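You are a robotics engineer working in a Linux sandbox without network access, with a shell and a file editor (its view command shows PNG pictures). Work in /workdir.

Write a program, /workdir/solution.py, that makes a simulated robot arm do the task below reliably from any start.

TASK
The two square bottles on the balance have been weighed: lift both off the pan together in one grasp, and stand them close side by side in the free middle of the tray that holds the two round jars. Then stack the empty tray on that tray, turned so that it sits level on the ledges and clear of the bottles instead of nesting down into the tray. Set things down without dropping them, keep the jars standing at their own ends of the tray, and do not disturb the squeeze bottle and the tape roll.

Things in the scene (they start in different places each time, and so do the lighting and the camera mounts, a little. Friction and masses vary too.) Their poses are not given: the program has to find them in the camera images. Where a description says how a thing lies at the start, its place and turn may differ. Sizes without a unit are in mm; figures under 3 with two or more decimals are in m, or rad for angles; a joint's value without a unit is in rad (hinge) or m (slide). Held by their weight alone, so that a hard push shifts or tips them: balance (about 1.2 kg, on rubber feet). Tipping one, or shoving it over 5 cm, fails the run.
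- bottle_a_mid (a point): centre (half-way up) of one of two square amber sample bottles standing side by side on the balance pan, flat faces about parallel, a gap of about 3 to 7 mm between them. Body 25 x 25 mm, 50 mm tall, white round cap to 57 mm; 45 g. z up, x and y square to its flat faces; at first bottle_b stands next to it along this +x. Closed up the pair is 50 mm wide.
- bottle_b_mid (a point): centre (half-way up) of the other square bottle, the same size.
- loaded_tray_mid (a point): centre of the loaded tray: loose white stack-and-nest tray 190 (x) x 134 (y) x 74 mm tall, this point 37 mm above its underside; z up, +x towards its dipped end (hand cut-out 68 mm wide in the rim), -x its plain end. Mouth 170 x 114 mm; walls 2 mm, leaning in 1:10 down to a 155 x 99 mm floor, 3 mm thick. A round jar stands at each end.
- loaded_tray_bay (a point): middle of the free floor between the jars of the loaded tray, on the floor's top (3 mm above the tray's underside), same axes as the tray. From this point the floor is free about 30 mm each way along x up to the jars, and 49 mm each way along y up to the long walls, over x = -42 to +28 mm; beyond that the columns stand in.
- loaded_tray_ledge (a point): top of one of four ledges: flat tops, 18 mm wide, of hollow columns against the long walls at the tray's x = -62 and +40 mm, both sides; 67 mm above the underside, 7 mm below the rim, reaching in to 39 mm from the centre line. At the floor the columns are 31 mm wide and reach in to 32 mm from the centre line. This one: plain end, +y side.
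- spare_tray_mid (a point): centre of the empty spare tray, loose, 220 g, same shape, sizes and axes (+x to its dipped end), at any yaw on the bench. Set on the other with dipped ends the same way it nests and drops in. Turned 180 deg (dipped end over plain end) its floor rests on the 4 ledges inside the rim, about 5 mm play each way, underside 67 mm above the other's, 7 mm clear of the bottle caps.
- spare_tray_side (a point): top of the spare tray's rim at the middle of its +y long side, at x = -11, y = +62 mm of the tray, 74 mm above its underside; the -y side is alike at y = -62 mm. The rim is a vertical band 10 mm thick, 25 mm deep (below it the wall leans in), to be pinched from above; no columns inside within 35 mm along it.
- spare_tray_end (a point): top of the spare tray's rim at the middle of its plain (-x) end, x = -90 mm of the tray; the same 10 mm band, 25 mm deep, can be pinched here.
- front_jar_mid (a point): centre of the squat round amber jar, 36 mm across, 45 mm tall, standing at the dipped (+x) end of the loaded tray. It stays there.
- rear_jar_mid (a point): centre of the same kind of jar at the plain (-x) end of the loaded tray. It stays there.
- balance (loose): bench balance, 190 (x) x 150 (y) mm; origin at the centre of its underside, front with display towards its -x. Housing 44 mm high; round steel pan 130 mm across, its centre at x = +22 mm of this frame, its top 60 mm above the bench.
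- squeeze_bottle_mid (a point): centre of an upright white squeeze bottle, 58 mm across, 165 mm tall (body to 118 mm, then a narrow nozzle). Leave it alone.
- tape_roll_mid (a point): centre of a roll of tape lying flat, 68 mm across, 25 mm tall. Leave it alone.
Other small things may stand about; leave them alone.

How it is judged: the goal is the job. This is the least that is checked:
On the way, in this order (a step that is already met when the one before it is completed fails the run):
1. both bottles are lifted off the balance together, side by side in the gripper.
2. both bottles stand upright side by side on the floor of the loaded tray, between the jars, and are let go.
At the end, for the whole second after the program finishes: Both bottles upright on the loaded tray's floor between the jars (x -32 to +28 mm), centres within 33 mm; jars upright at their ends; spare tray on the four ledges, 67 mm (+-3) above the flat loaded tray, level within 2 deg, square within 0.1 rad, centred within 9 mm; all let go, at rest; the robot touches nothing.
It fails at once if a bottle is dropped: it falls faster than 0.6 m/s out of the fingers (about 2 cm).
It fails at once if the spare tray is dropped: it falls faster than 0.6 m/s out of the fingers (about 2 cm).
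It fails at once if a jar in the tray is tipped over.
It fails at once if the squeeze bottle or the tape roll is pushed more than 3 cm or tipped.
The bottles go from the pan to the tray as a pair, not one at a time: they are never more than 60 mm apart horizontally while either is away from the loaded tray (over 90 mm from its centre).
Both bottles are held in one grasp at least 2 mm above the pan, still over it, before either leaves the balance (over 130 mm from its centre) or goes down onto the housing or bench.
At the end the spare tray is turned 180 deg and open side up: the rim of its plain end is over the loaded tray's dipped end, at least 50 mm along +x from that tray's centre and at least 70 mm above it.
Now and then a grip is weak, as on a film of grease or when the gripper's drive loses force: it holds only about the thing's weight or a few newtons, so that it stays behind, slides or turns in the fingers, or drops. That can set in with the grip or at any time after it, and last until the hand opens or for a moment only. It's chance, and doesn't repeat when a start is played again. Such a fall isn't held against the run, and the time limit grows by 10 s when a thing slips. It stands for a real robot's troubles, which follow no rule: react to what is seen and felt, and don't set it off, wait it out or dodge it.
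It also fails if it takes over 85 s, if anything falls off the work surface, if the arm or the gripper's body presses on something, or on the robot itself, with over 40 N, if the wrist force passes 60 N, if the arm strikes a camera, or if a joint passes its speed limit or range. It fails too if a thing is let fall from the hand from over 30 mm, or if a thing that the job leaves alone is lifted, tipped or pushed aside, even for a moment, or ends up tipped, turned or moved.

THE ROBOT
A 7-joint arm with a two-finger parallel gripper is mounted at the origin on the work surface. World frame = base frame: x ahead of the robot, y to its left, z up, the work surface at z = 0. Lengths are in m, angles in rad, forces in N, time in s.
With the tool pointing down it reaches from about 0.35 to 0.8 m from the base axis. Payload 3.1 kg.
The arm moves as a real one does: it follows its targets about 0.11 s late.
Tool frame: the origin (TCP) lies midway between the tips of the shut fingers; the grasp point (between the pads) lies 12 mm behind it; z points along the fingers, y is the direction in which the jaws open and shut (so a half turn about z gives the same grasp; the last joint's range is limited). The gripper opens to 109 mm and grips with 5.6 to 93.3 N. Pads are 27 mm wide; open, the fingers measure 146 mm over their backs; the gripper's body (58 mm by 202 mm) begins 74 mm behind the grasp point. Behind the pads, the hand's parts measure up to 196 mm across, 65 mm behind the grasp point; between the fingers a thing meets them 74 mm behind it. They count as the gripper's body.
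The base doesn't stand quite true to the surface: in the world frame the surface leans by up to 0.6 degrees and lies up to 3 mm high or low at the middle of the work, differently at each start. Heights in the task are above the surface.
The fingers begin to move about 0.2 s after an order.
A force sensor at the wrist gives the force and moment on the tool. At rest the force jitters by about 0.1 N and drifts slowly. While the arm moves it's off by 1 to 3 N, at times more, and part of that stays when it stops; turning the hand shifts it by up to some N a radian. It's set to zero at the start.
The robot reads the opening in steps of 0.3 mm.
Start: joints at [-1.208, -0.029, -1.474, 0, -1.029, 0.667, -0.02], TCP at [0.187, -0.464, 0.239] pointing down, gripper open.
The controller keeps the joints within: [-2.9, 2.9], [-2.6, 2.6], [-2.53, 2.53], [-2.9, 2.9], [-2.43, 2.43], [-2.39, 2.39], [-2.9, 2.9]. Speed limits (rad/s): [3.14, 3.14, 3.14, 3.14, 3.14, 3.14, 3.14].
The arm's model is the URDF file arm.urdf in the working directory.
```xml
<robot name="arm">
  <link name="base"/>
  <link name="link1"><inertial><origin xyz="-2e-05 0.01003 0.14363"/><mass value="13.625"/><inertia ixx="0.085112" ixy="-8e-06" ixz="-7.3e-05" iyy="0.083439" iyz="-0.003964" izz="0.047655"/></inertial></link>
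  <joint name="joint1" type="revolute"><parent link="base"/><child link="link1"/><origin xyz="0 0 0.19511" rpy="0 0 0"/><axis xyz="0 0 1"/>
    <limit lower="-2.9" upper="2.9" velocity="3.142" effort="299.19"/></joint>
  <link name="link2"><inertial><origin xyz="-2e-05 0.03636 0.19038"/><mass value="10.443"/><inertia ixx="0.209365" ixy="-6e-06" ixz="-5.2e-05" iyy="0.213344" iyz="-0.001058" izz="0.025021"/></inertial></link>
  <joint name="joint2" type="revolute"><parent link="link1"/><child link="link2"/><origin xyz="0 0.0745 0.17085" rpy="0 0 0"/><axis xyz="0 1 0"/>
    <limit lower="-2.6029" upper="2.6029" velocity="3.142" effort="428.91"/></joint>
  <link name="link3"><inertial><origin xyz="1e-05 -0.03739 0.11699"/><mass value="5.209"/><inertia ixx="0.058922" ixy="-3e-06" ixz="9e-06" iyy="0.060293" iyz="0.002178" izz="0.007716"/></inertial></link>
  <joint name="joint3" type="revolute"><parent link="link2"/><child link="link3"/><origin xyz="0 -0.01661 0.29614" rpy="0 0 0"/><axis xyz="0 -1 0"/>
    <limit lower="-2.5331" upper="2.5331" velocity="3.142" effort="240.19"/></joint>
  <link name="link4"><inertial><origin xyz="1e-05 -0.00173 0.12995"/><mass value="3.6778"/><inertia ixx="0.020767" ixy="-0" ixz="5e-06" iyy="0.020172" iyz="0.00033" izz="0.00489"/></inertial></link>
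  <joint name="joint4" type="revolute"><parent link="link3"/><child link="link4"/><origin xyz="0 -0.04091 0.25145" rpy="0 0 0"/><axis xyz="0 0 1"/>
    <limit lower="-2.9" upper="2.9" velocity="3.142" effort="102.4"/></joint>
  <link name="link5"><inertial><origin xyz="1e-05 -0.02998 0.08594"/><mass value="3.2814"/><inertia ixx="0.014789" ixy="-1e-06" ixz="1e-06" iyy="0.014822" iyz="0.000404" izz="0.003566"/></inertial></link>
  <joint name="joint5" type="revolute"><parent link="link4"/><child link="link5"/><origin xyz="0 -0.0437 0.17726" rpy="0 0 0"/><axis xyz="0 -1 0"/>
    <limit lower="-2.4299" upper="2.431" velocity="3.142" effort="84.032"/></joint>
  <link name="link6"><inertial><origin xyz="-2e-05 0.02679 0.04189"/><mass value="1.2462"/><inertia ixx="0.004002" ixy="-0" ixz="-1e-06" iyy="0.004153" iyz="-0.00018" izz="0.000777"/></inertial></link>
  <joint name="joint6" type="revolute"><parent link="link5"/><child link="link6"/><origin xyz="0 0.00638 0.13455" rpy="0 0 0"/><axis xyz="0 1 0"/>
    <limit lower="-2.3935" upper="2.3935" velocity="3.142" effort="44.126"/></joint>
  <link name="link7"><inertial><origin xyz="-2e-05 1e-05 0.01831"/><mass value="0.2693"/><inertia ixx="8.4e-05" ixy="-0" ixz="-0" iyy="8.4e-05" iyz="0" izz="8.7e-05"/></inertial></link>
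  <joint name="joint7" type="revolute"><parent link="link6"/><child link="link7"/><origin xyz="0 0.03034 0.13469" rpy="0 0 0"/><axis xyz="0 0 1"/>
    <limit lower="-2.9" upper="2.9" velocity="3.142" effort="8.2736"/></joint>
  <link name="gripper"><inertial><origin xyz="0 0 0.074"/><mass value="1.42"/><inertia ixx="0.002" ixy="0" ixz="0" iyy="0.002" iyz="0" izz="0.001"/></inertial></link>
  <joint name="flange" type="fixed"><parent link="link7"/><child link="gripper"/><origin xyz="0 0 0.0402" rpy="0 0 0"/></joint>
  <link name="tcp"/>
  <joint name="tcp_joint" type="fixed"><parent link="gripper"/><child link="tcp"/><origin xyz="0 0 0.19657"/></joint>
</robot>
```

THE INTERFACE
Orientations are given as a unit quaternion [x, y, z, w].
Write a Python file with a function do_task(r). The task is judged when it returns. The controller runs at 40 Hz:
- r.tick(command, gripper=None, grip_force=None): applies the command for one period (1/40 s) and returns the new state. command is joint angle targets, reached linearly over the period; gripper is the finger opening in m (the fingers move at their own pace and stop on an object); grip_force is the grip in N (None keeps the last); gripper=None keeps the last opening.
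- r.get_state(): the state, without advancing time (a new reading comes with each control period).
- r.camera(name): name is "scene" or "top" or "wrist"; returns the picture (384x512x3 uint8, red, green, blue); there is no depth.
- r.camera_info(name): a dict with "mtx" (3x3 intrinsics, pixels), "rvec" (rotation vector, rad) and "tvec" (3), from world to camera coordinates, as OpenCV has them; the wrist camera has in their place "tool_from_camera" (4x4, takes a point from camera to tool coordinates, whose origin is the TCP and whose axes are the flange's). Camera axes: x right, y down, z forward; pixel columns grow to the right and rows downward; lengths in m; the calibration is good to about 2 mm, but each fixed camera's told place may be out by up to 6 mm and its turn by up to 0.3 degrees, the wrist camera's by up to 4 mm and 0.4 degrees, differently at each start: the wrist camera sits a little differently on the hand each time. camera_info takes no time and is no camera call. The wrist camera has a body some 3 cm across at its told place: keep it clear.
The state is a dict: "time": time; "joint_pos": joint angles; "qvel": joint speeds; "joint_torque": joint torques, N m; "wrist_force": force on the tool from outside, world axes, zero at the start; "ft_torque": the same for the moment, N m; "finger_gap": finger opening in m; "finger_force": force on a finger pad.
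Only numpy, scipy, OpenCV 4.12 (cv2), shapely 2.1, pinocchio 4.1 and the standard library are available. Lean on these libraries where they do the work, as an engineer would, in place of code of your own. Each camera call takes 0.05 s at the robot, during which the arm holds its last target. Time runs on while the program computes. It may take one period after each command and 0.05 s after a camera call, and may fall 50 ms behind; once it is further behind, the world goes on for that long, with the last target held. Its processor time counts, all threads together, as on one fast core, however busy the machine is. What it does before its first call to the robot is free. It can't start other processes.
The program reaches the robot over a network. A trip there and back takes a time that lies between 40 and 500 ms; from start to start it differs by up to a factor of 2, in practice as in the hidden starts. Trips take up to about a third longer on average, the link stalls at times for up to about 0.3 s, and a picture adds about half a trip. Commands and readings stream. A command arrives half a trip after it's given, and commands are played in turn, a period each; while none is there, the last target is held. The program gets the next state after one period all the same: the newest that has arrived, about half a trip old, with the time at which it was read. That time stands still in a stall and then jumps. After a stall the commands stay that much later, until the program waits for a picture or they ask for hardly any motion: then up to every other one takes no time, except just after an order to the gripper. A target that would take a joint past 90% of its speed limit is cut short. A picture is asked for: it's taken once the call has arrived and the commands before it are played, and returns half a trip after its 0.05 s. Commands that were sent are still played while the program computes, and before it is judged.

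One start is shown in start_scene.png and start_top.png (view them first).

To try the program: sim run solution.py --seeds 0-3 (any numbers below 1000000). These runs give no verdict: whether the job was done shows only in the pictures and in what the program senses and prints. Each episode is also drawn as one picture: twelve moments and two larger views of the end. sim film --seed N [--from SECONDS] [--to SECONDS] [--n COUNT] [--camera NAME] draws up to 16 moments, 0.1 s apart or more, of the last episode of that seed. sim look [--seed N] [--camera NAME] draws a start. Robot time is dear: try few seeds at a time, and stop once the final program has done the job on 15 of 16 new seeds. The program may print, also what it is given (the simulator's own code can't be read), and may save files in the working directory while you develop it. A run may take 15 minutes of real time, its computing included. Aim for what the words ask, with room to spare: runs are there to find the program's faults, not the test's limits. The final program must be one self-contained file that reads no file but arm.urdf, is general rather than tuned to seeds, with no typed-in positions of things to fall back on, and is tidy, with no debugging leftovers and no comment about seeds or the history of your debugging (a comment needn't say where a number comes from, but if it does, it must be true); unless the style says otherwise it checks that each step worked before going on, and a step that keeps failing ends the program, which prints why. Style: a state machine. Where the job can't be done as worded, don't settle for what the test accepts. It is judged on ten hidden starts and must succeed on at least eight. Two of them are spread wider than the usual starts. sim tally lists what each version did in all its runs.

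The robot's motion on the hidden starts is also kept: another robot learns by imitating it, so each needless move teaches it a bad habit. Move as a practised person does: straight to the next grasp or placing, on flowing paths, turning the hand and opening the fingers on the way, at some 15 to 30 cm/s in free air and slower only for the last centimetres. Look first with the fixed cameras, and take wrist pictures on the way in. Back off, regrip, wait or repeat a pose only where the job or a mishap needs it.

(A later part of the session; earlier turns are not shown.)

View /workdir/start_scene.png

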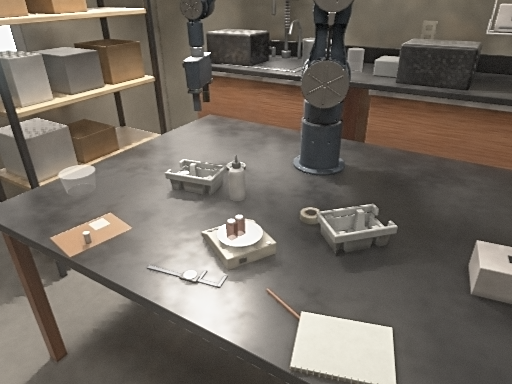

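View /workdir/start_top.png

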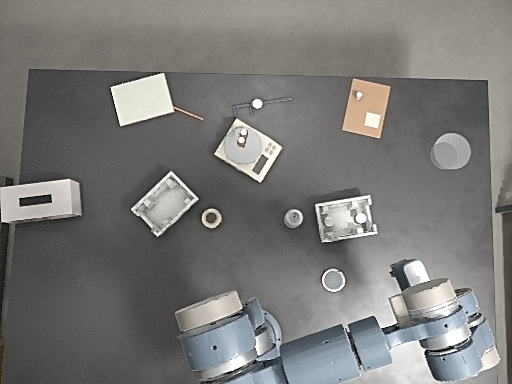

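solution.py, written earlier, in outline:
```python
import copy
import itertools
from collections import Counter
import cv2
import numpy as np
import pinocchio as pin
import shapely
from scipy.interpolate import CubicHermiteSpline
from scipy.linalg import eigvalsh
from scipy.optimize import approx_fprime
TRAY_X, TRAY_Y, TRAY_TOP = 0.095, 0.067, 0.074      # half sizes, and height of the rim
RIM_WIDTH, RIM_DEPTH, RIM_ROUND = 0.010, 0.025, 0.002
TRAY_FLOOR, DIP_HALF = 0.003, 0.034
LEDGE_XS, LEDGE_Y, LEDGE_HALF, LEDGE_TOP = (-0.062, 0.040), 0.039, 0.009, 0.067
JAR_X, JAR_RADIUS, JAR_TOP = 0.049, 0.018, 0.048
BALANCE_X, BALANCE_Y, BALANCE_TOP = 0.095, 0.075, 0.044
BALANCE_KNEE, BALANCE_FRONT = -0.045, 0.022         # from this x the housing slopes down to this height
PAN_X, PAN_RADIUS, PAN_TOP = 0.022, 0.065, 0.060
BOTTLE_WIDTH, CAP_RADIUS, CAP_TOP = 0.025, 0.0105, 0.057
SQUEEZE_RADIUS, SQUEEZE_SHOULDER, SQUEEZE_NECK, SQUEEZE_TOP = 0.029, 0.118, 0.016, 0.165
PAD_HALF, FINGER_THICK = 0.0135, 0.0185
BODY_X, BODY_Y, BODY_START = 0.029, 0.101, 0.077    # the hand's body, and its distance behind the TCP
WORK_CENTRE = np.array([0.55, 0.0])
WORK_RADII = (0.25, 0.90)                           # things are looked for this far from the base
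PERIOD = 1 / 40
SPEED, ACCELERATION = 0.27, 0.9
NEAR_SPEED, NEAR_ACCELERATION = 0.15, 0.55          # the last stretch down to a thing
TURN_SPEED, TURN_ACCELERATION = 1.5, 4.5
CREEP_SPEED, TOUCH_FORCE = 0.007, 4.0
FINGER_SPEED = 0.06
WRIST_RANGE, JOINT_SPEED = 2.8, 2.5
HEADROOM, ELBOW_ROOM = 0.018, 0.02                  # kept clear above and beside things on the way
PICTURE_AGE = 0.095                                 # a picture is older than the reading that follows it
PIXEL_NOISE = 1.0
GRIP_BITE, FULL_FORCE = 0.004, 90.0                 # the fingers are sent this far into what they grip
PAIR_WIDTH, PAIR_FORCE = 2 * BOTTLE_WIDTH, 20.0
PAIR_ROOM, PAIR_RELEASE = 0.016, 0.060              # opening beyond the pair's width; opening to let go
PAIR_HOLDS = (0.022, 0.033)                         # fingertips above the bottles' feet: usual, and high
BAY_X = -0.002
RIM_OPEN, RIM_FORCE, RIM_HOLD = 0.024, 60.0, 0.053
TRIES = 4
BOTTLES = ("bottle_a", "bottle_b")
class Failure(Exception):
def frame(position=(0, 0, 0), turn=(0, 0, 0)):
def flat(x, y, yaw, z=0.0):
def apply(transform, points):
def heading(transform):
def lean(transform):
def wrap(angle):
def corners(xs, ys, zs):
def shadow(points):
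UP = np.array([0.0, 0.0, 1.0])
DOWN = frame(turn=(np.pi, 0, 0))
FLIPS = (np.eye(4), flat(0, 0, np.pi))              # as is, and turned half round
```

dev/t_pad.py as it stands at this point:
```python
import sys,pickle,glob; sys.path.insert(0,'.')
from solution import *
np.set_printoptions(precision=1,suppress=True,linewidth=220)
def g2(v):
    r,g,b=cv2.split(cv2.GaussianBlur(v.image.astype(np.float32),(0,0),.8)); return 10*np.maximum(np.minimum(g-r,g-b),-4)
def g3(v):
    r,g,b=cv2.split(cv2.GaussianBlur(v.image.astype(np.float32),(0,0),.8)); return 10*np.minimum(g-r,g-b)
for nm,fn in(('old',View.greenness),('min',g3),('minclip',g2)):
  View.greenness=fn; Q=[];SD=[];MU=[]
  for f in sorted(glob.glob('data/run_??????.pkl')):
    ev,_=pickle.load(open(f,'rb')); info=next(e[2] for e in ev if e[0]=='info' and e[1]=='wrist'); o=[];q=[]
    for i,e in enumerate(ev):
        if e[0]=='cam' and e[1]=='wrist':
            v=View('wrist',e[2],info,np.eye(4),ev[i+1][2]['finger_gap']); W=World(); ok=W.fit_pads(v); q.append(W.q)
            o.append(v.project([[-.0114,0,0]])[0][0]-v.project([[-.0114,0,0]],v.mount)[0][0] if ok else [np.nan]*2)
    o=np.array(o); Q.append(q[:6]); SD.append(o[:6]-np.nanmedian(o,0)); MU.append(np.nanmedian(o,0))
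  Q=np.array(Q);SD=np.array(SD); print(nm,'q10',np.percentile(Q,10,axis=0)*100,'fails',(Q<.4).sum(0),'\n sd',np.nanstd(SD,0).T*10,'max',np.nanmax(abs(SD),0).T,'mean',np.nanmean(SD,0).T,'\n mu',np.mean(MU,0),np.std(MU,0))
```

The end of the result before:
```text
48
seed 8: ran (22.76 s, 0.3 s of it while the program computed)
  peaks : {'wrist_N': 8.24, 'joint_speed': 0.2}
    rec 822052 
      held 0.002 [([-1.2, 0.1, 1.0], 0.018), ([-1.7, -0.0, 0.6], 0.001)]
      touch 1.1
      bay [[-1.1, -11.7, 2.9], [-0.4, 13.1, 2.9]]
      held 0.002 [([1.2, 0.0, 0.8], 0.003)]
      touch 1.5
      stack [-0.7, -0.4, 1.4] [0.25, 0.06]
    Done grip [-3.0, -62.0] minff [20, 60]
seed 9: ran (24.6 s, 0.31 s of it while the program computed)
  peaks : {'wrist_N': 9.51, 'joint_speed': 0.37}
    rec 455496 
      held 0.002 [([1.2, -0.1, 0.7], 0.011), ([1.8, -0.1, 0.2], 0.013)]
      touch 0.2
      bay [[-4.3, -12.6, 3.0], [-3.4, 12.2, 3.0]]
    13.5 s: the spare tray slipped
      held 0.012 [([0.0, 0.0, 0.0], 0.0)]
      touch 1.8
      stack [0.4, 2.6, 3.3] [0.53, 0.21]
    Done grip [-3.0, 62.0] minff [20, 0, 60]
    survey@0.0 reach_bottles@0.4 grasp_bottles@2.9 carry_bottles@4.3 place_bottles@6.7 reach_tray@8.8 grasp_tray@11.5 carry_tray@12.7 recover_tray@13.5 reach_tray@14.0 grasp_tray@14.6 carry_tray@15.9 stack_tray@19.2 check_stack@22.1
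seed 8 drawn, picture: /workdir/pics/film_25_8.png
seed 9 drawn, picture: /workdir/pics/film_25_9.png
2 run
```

```bash
cd /workdir; python dev/replay.py 455496 11 23.5
```

View /tmp/m.png

View /tmp/p.png

```text
survey
   1 [] ok=0.86 n=26 9ms [-1.8 -0.   1.5  0.1 -0.8 -0.4] bench [0. 0. 0.]
reach_bottles
   2 [] ok=0.57 n=26 8ms [-1.7 -0.   1.5  0.1 -0.8 -0.4] bench [ 1.2 -0.6  0.3]
   2 ['balance'] ok=0.88 n=88 13ms [ 407.7 -175.6  679.3    0.    -0.    -0. ] bench [ 1.5 -0.8  0.1]
   2 ('bottle_a', 'bottle_b') ok=0.68 n=56 14ms [  413.5  -129.9 -2708.9    60.      0.     -0. ] [  426.2  -156.6 -2746.3    60.     -0.     -0. ] bench [ 1.7 -0.7 -0. ]
grasp_bottles
carry_bottles
   3 [] ok=0.00 n=26 7ms [-1.9  0.3  1.2  2.  -0.4 -1.2] bench [ 1.7 -0.7 -0. ]
   3 ['slip_bottle_a', 'slip_bottle_b'] ok=1.00 n=47 8ms [ 1.  -0.1  0.7 -1.1 11.2 -0. ] [ 1.5 -0.1  0.2 -0.7 12.8  0.1] bench [ 2.  -0.7 -0.5]
   3 ['loaded'] ok=0.84 n=88 12ms [ 498.6  221.9 3138.    -0.1    0.    -0. ] bench [ 0.8 -7.6 -3. ]
place_bottles
   4 [] ok=0.86 n=26 6ms [-2.1  0.   0.7  0.9  0.2 -2.4] bench [ 0.8 -7.6 -3. ]
   4 ['loaded'] ok=0.61 n=82 10ms [ 497.9  221.7 3136.7   -0.1    0.    -0. ] bench [ 0.6 -8.4 -2.5]
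   4 ('bottle_a', 'bottle_b') ok=0.81 n=53 13ms [ 502.1  234.3 3142.5    3.    -0.    -0. ] [ 501.1  209.6 3139.7    3.     0.    -0. ] bench [ 0.4 -7.6 -0. ]
reach_tray
   5 [] ok=0.00 n=26 6ms [-2.1  0.1  0.7  1.   0.3 -2.4] bench [ 0.4 -7.6 -0. ]
   5 ['spare'] ok=0.92 n=126 11ms [ 631.6  -63.8 3376.5   -0.1   -0.    -0. ] bench [ 0.  -6.2  1.9]
grasp_tray
carry_tray
13.5 s: the spare tray slipped
recover_tray
reach_tray
   6 [] ok=0.58 n=26 6ms [-2.3 -0.1  0.7 -0.1  1.2 -2.8] bench [ 0.  -6.2  2. ]
   6 ['spare'] ok=0.87 n=125 11ms [ 629.7  -63.2 3379.9    0.2   -0.     0. ] bench [ 0.  -6.1  1.9]
grasp_tray
carry_tray
   7 [] ok=0.68 n=26 6ms [-2.4 -0.1  0.6 -0.2  1.7 -2.9] bench [ 0.1 -6.1  1.9]
   7 ['slip_spare'] ok=0.00 n=37 4ms [0. 0. 0. 0. 0. 0.] bench [ 0.1 -6.1  1.9]
   7 ['slip_spare'] ok=0.00 n=38 4ms [0. 0. 0. 0. 0. 0.] bench [ 0.1 -6.1  1.9]
stack_tray
check_stack
   8 [] ok=0.67 n=26 6ms [-2.4 -0.1  0.6 -0.2  1.7 -3. ] bench [ 0.1 -6.1  1.9]
   8 ['spare'] ok=0.69 n=115 11ms [ 498.1  224.4 6282.8   70.2   -4.3    8.1] bench [ 0.  -6.1  2.8]
```

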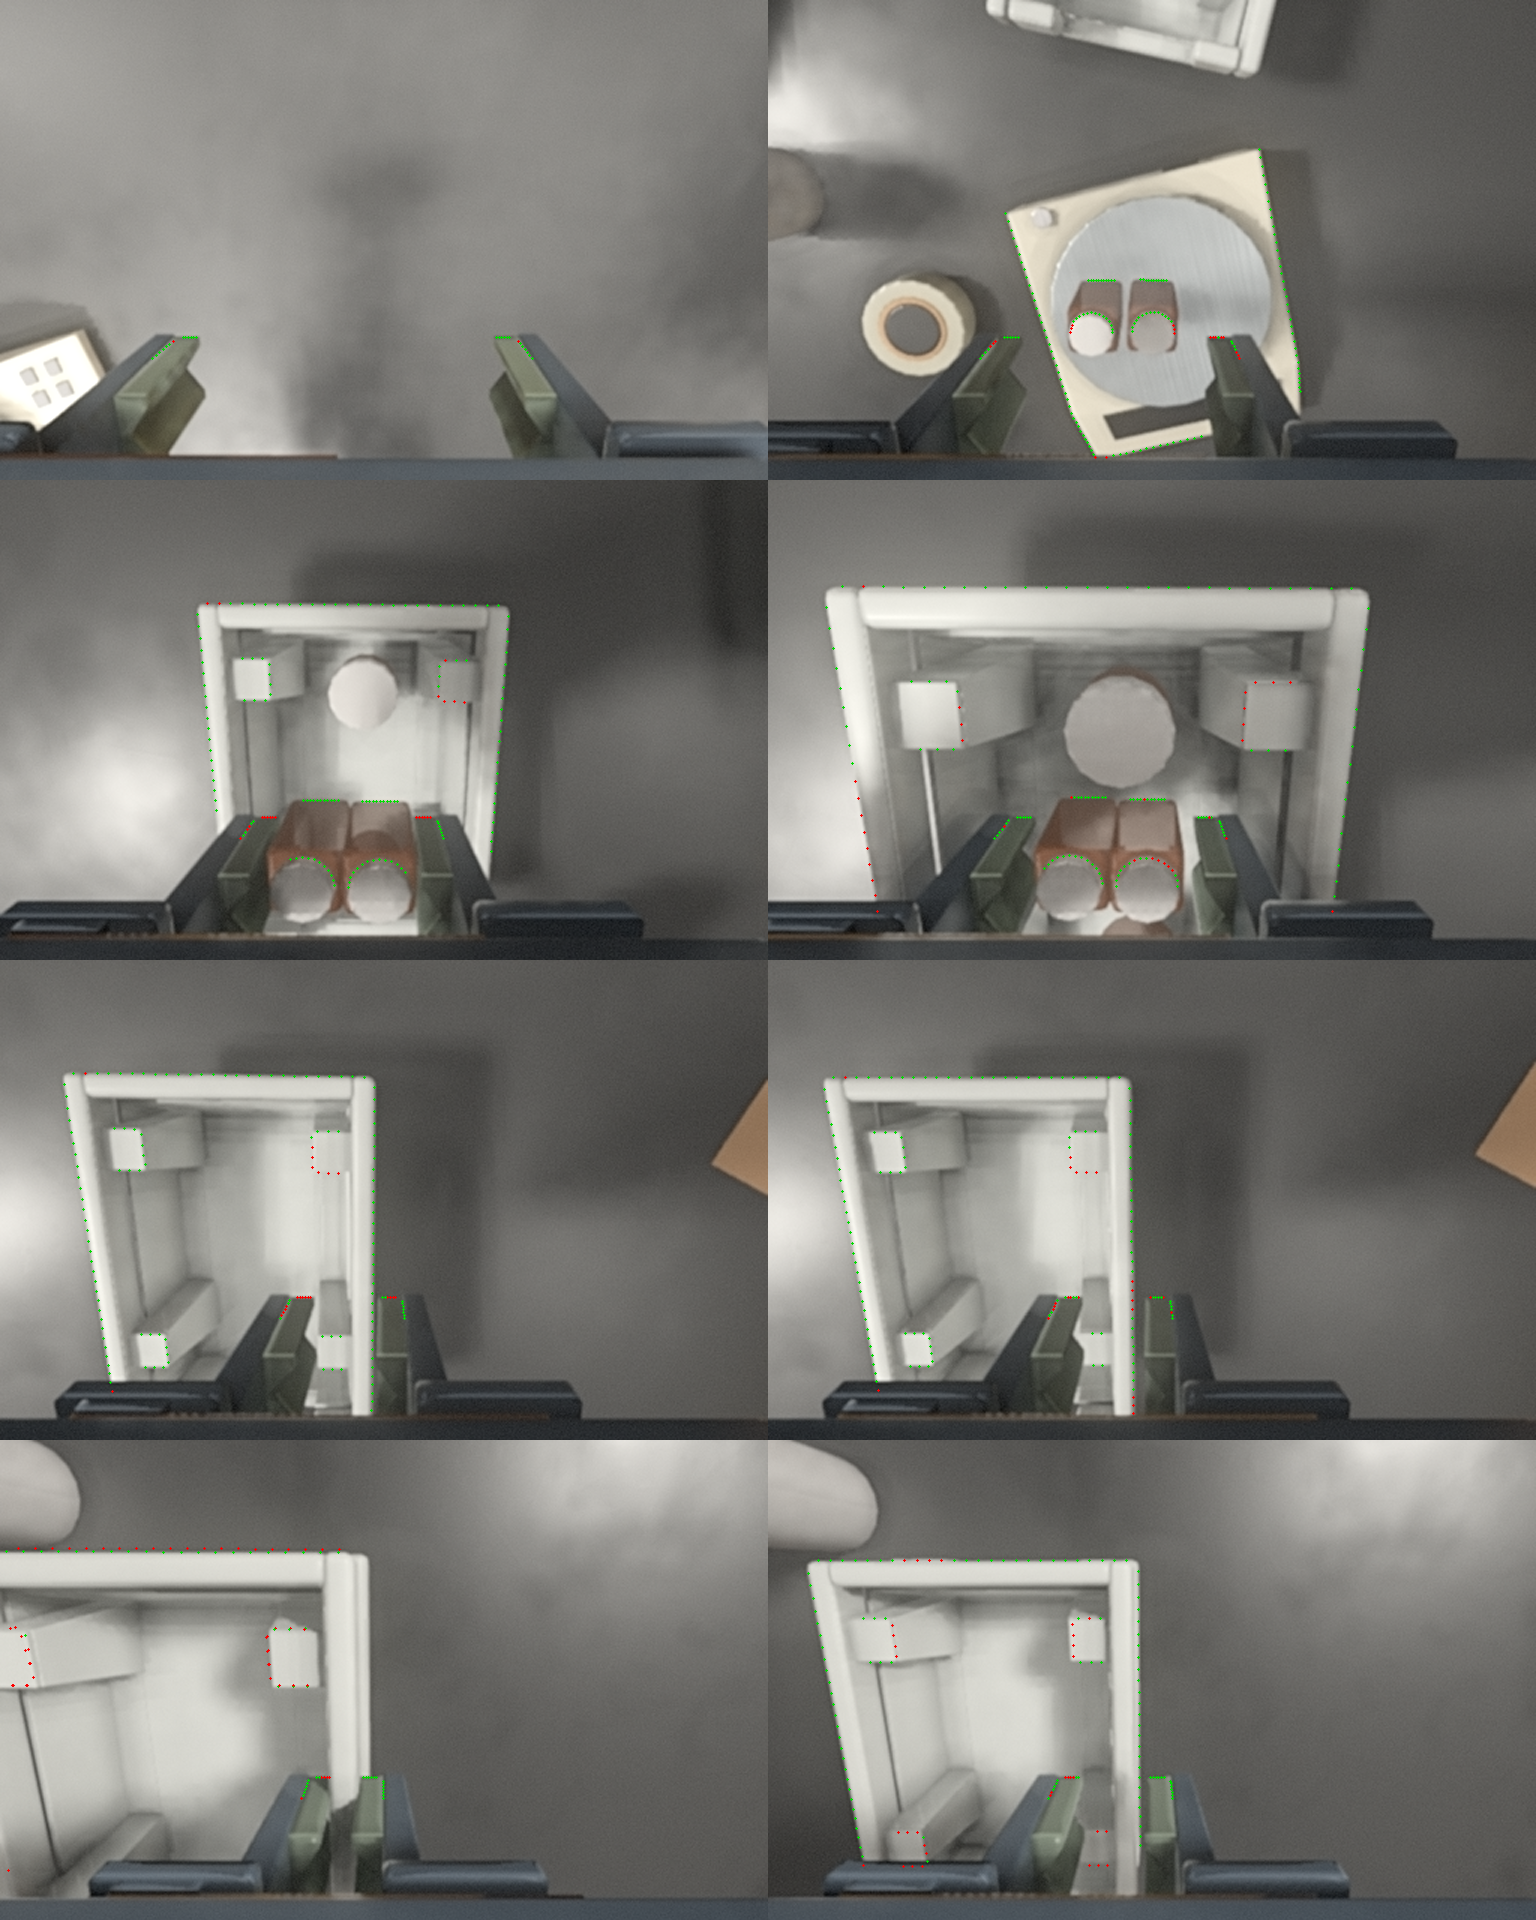

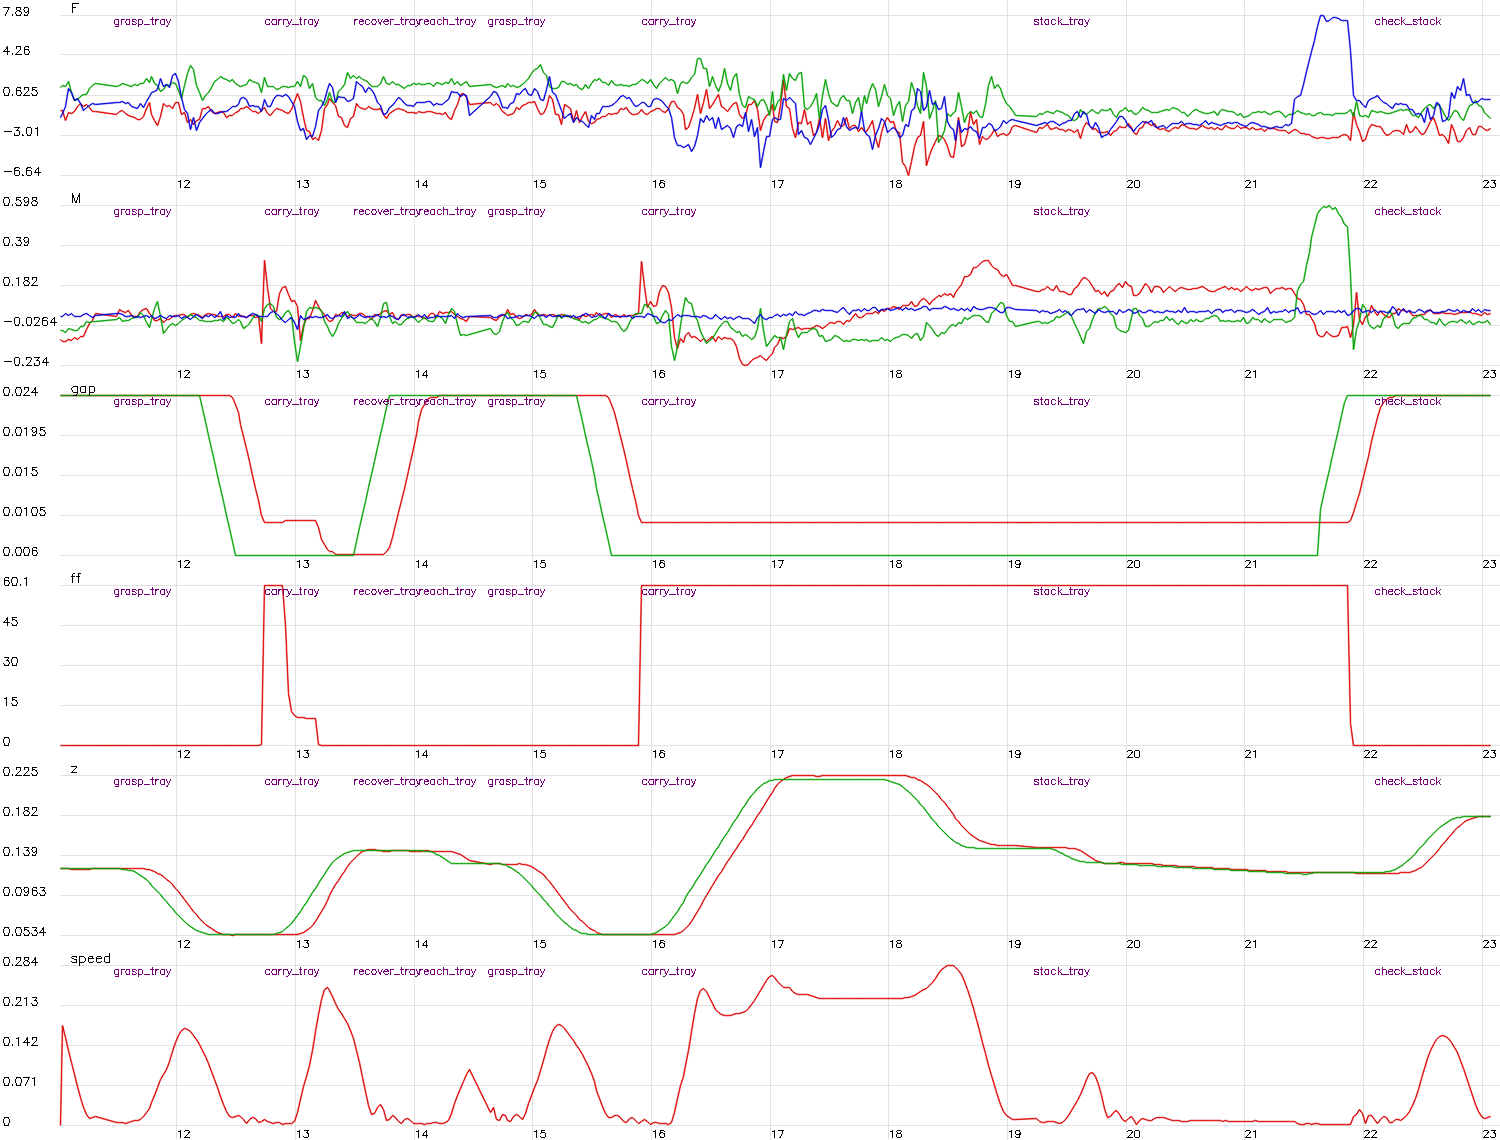

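```bash
cd /workdir; cat > dev/t_res.py <<'E'
import sys,pickle,glob,io,contextlib; sys.path.insert(0,'.')
from solution import *
import solution
f0=World.fit; acc={}
src=open('dev/replay.py').read(); src=src[:src.index("T=[v[1]")]
w0=Arm.wrist_picture
def f(w,view,names,edges,covers=(),*a,**k):
    ok=f0(w,view,names,edges,covers,*a,**k)
    if ok and view.name=='wrist' and names and names[0] in('loaded','spare','slip_spare'):
        M=edges(w.mean); keep=view.visible(M,covers); p,n=view.project_edges(M[keep]); o,fd=find_edges(view.grey,p,n,3); dep=view.project(M[keep,:3])[1]
        for m,a,b,d in zip(TRAY[keep],o,fd,dep):
            if b:
                key=('rim' if m[6]>.001 else 'ledge', 'along x' if abs(m[3])>.5 else f'x={m[0]*1e3:.0f}', 'near' if d<.19 else 'far')
                acc.setdefault(key,[]).append(a*d/337*1e3)
    return ok
for fn in glob.glob('data/run_??????.pkl'):
    ev,_=pickle.load(open(fn,'rb'))
    World.fit=f; Arm.wrist_picture=w0; sys.argv=[0,fn[9:15]]
    s=src
    if [e[1] for e in ev if e[0]=='cam'][2:].count('wrist')==6: s=s.replace("r=R();","Job.look0=getattr(Job,'look0',Job.look); Job.look=lambda j:(None if 'balance' not in j.world.slots else j.look0()); r=R();")
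    else: s=s.replace("r=R();","Job.look=getattr(Job,'look0',Job.look); r=R();")
    with contextlib.redirect_stdout(io.StringIO()): exec(s,{})
for k in sorted(acc): print(k,len(acc[k]),np.round(np.percentile(acc[k],[25,50,75]),2))
E
python dev/t_res.py
```

```text
('ledge', 'along x', 'far') 348 [-0.3 -0.2  0. ]
('ledge', 'along x', 'near') 185 [-0.4 -0.2 -0.1]
('ledge', 'x=-53', 'far') 171 [-0.2  0.   0.2]
('ledge', 'x=-53', 'near') 97 [-0.2 -0.1  0.1]
('ledge', 'x=-71', 'far') 182 [-0.3 -0.1  0.2]
('ledge', 'x=-71', 'near') 101 [-0.5 -0.3  0.4]
('ledge', 'x=31', 'far') 135 [-0.1  0.1  0.2]
('ledge', 'x=31', 'near') 44 [-0.3  0.   0.1]
('ledge', 'x=49', 'far') 133 [-0.3 -0.1  0.1]
('ledge', 'x=49', 'near') 40 [-0.5 -0.3 -0.1]
('rim', 'along x', 'far') 2379 [-0.1 -0.   0.1]
('rim', 'along x', 'near') 861 [-0.1 -0.   0. ]
('rim', 'x=-93', 'far') 754 [-0.1 -0.   0.1]
('rim', 'x=-93', 'near') 441 [-0.1 -0.   0. ]
('rim', 'x=93', 'far') 167 [-0.1  0.   0.2]
('rim', 'x=93', 'near') 96 [-0.1  0.   0.1]
```

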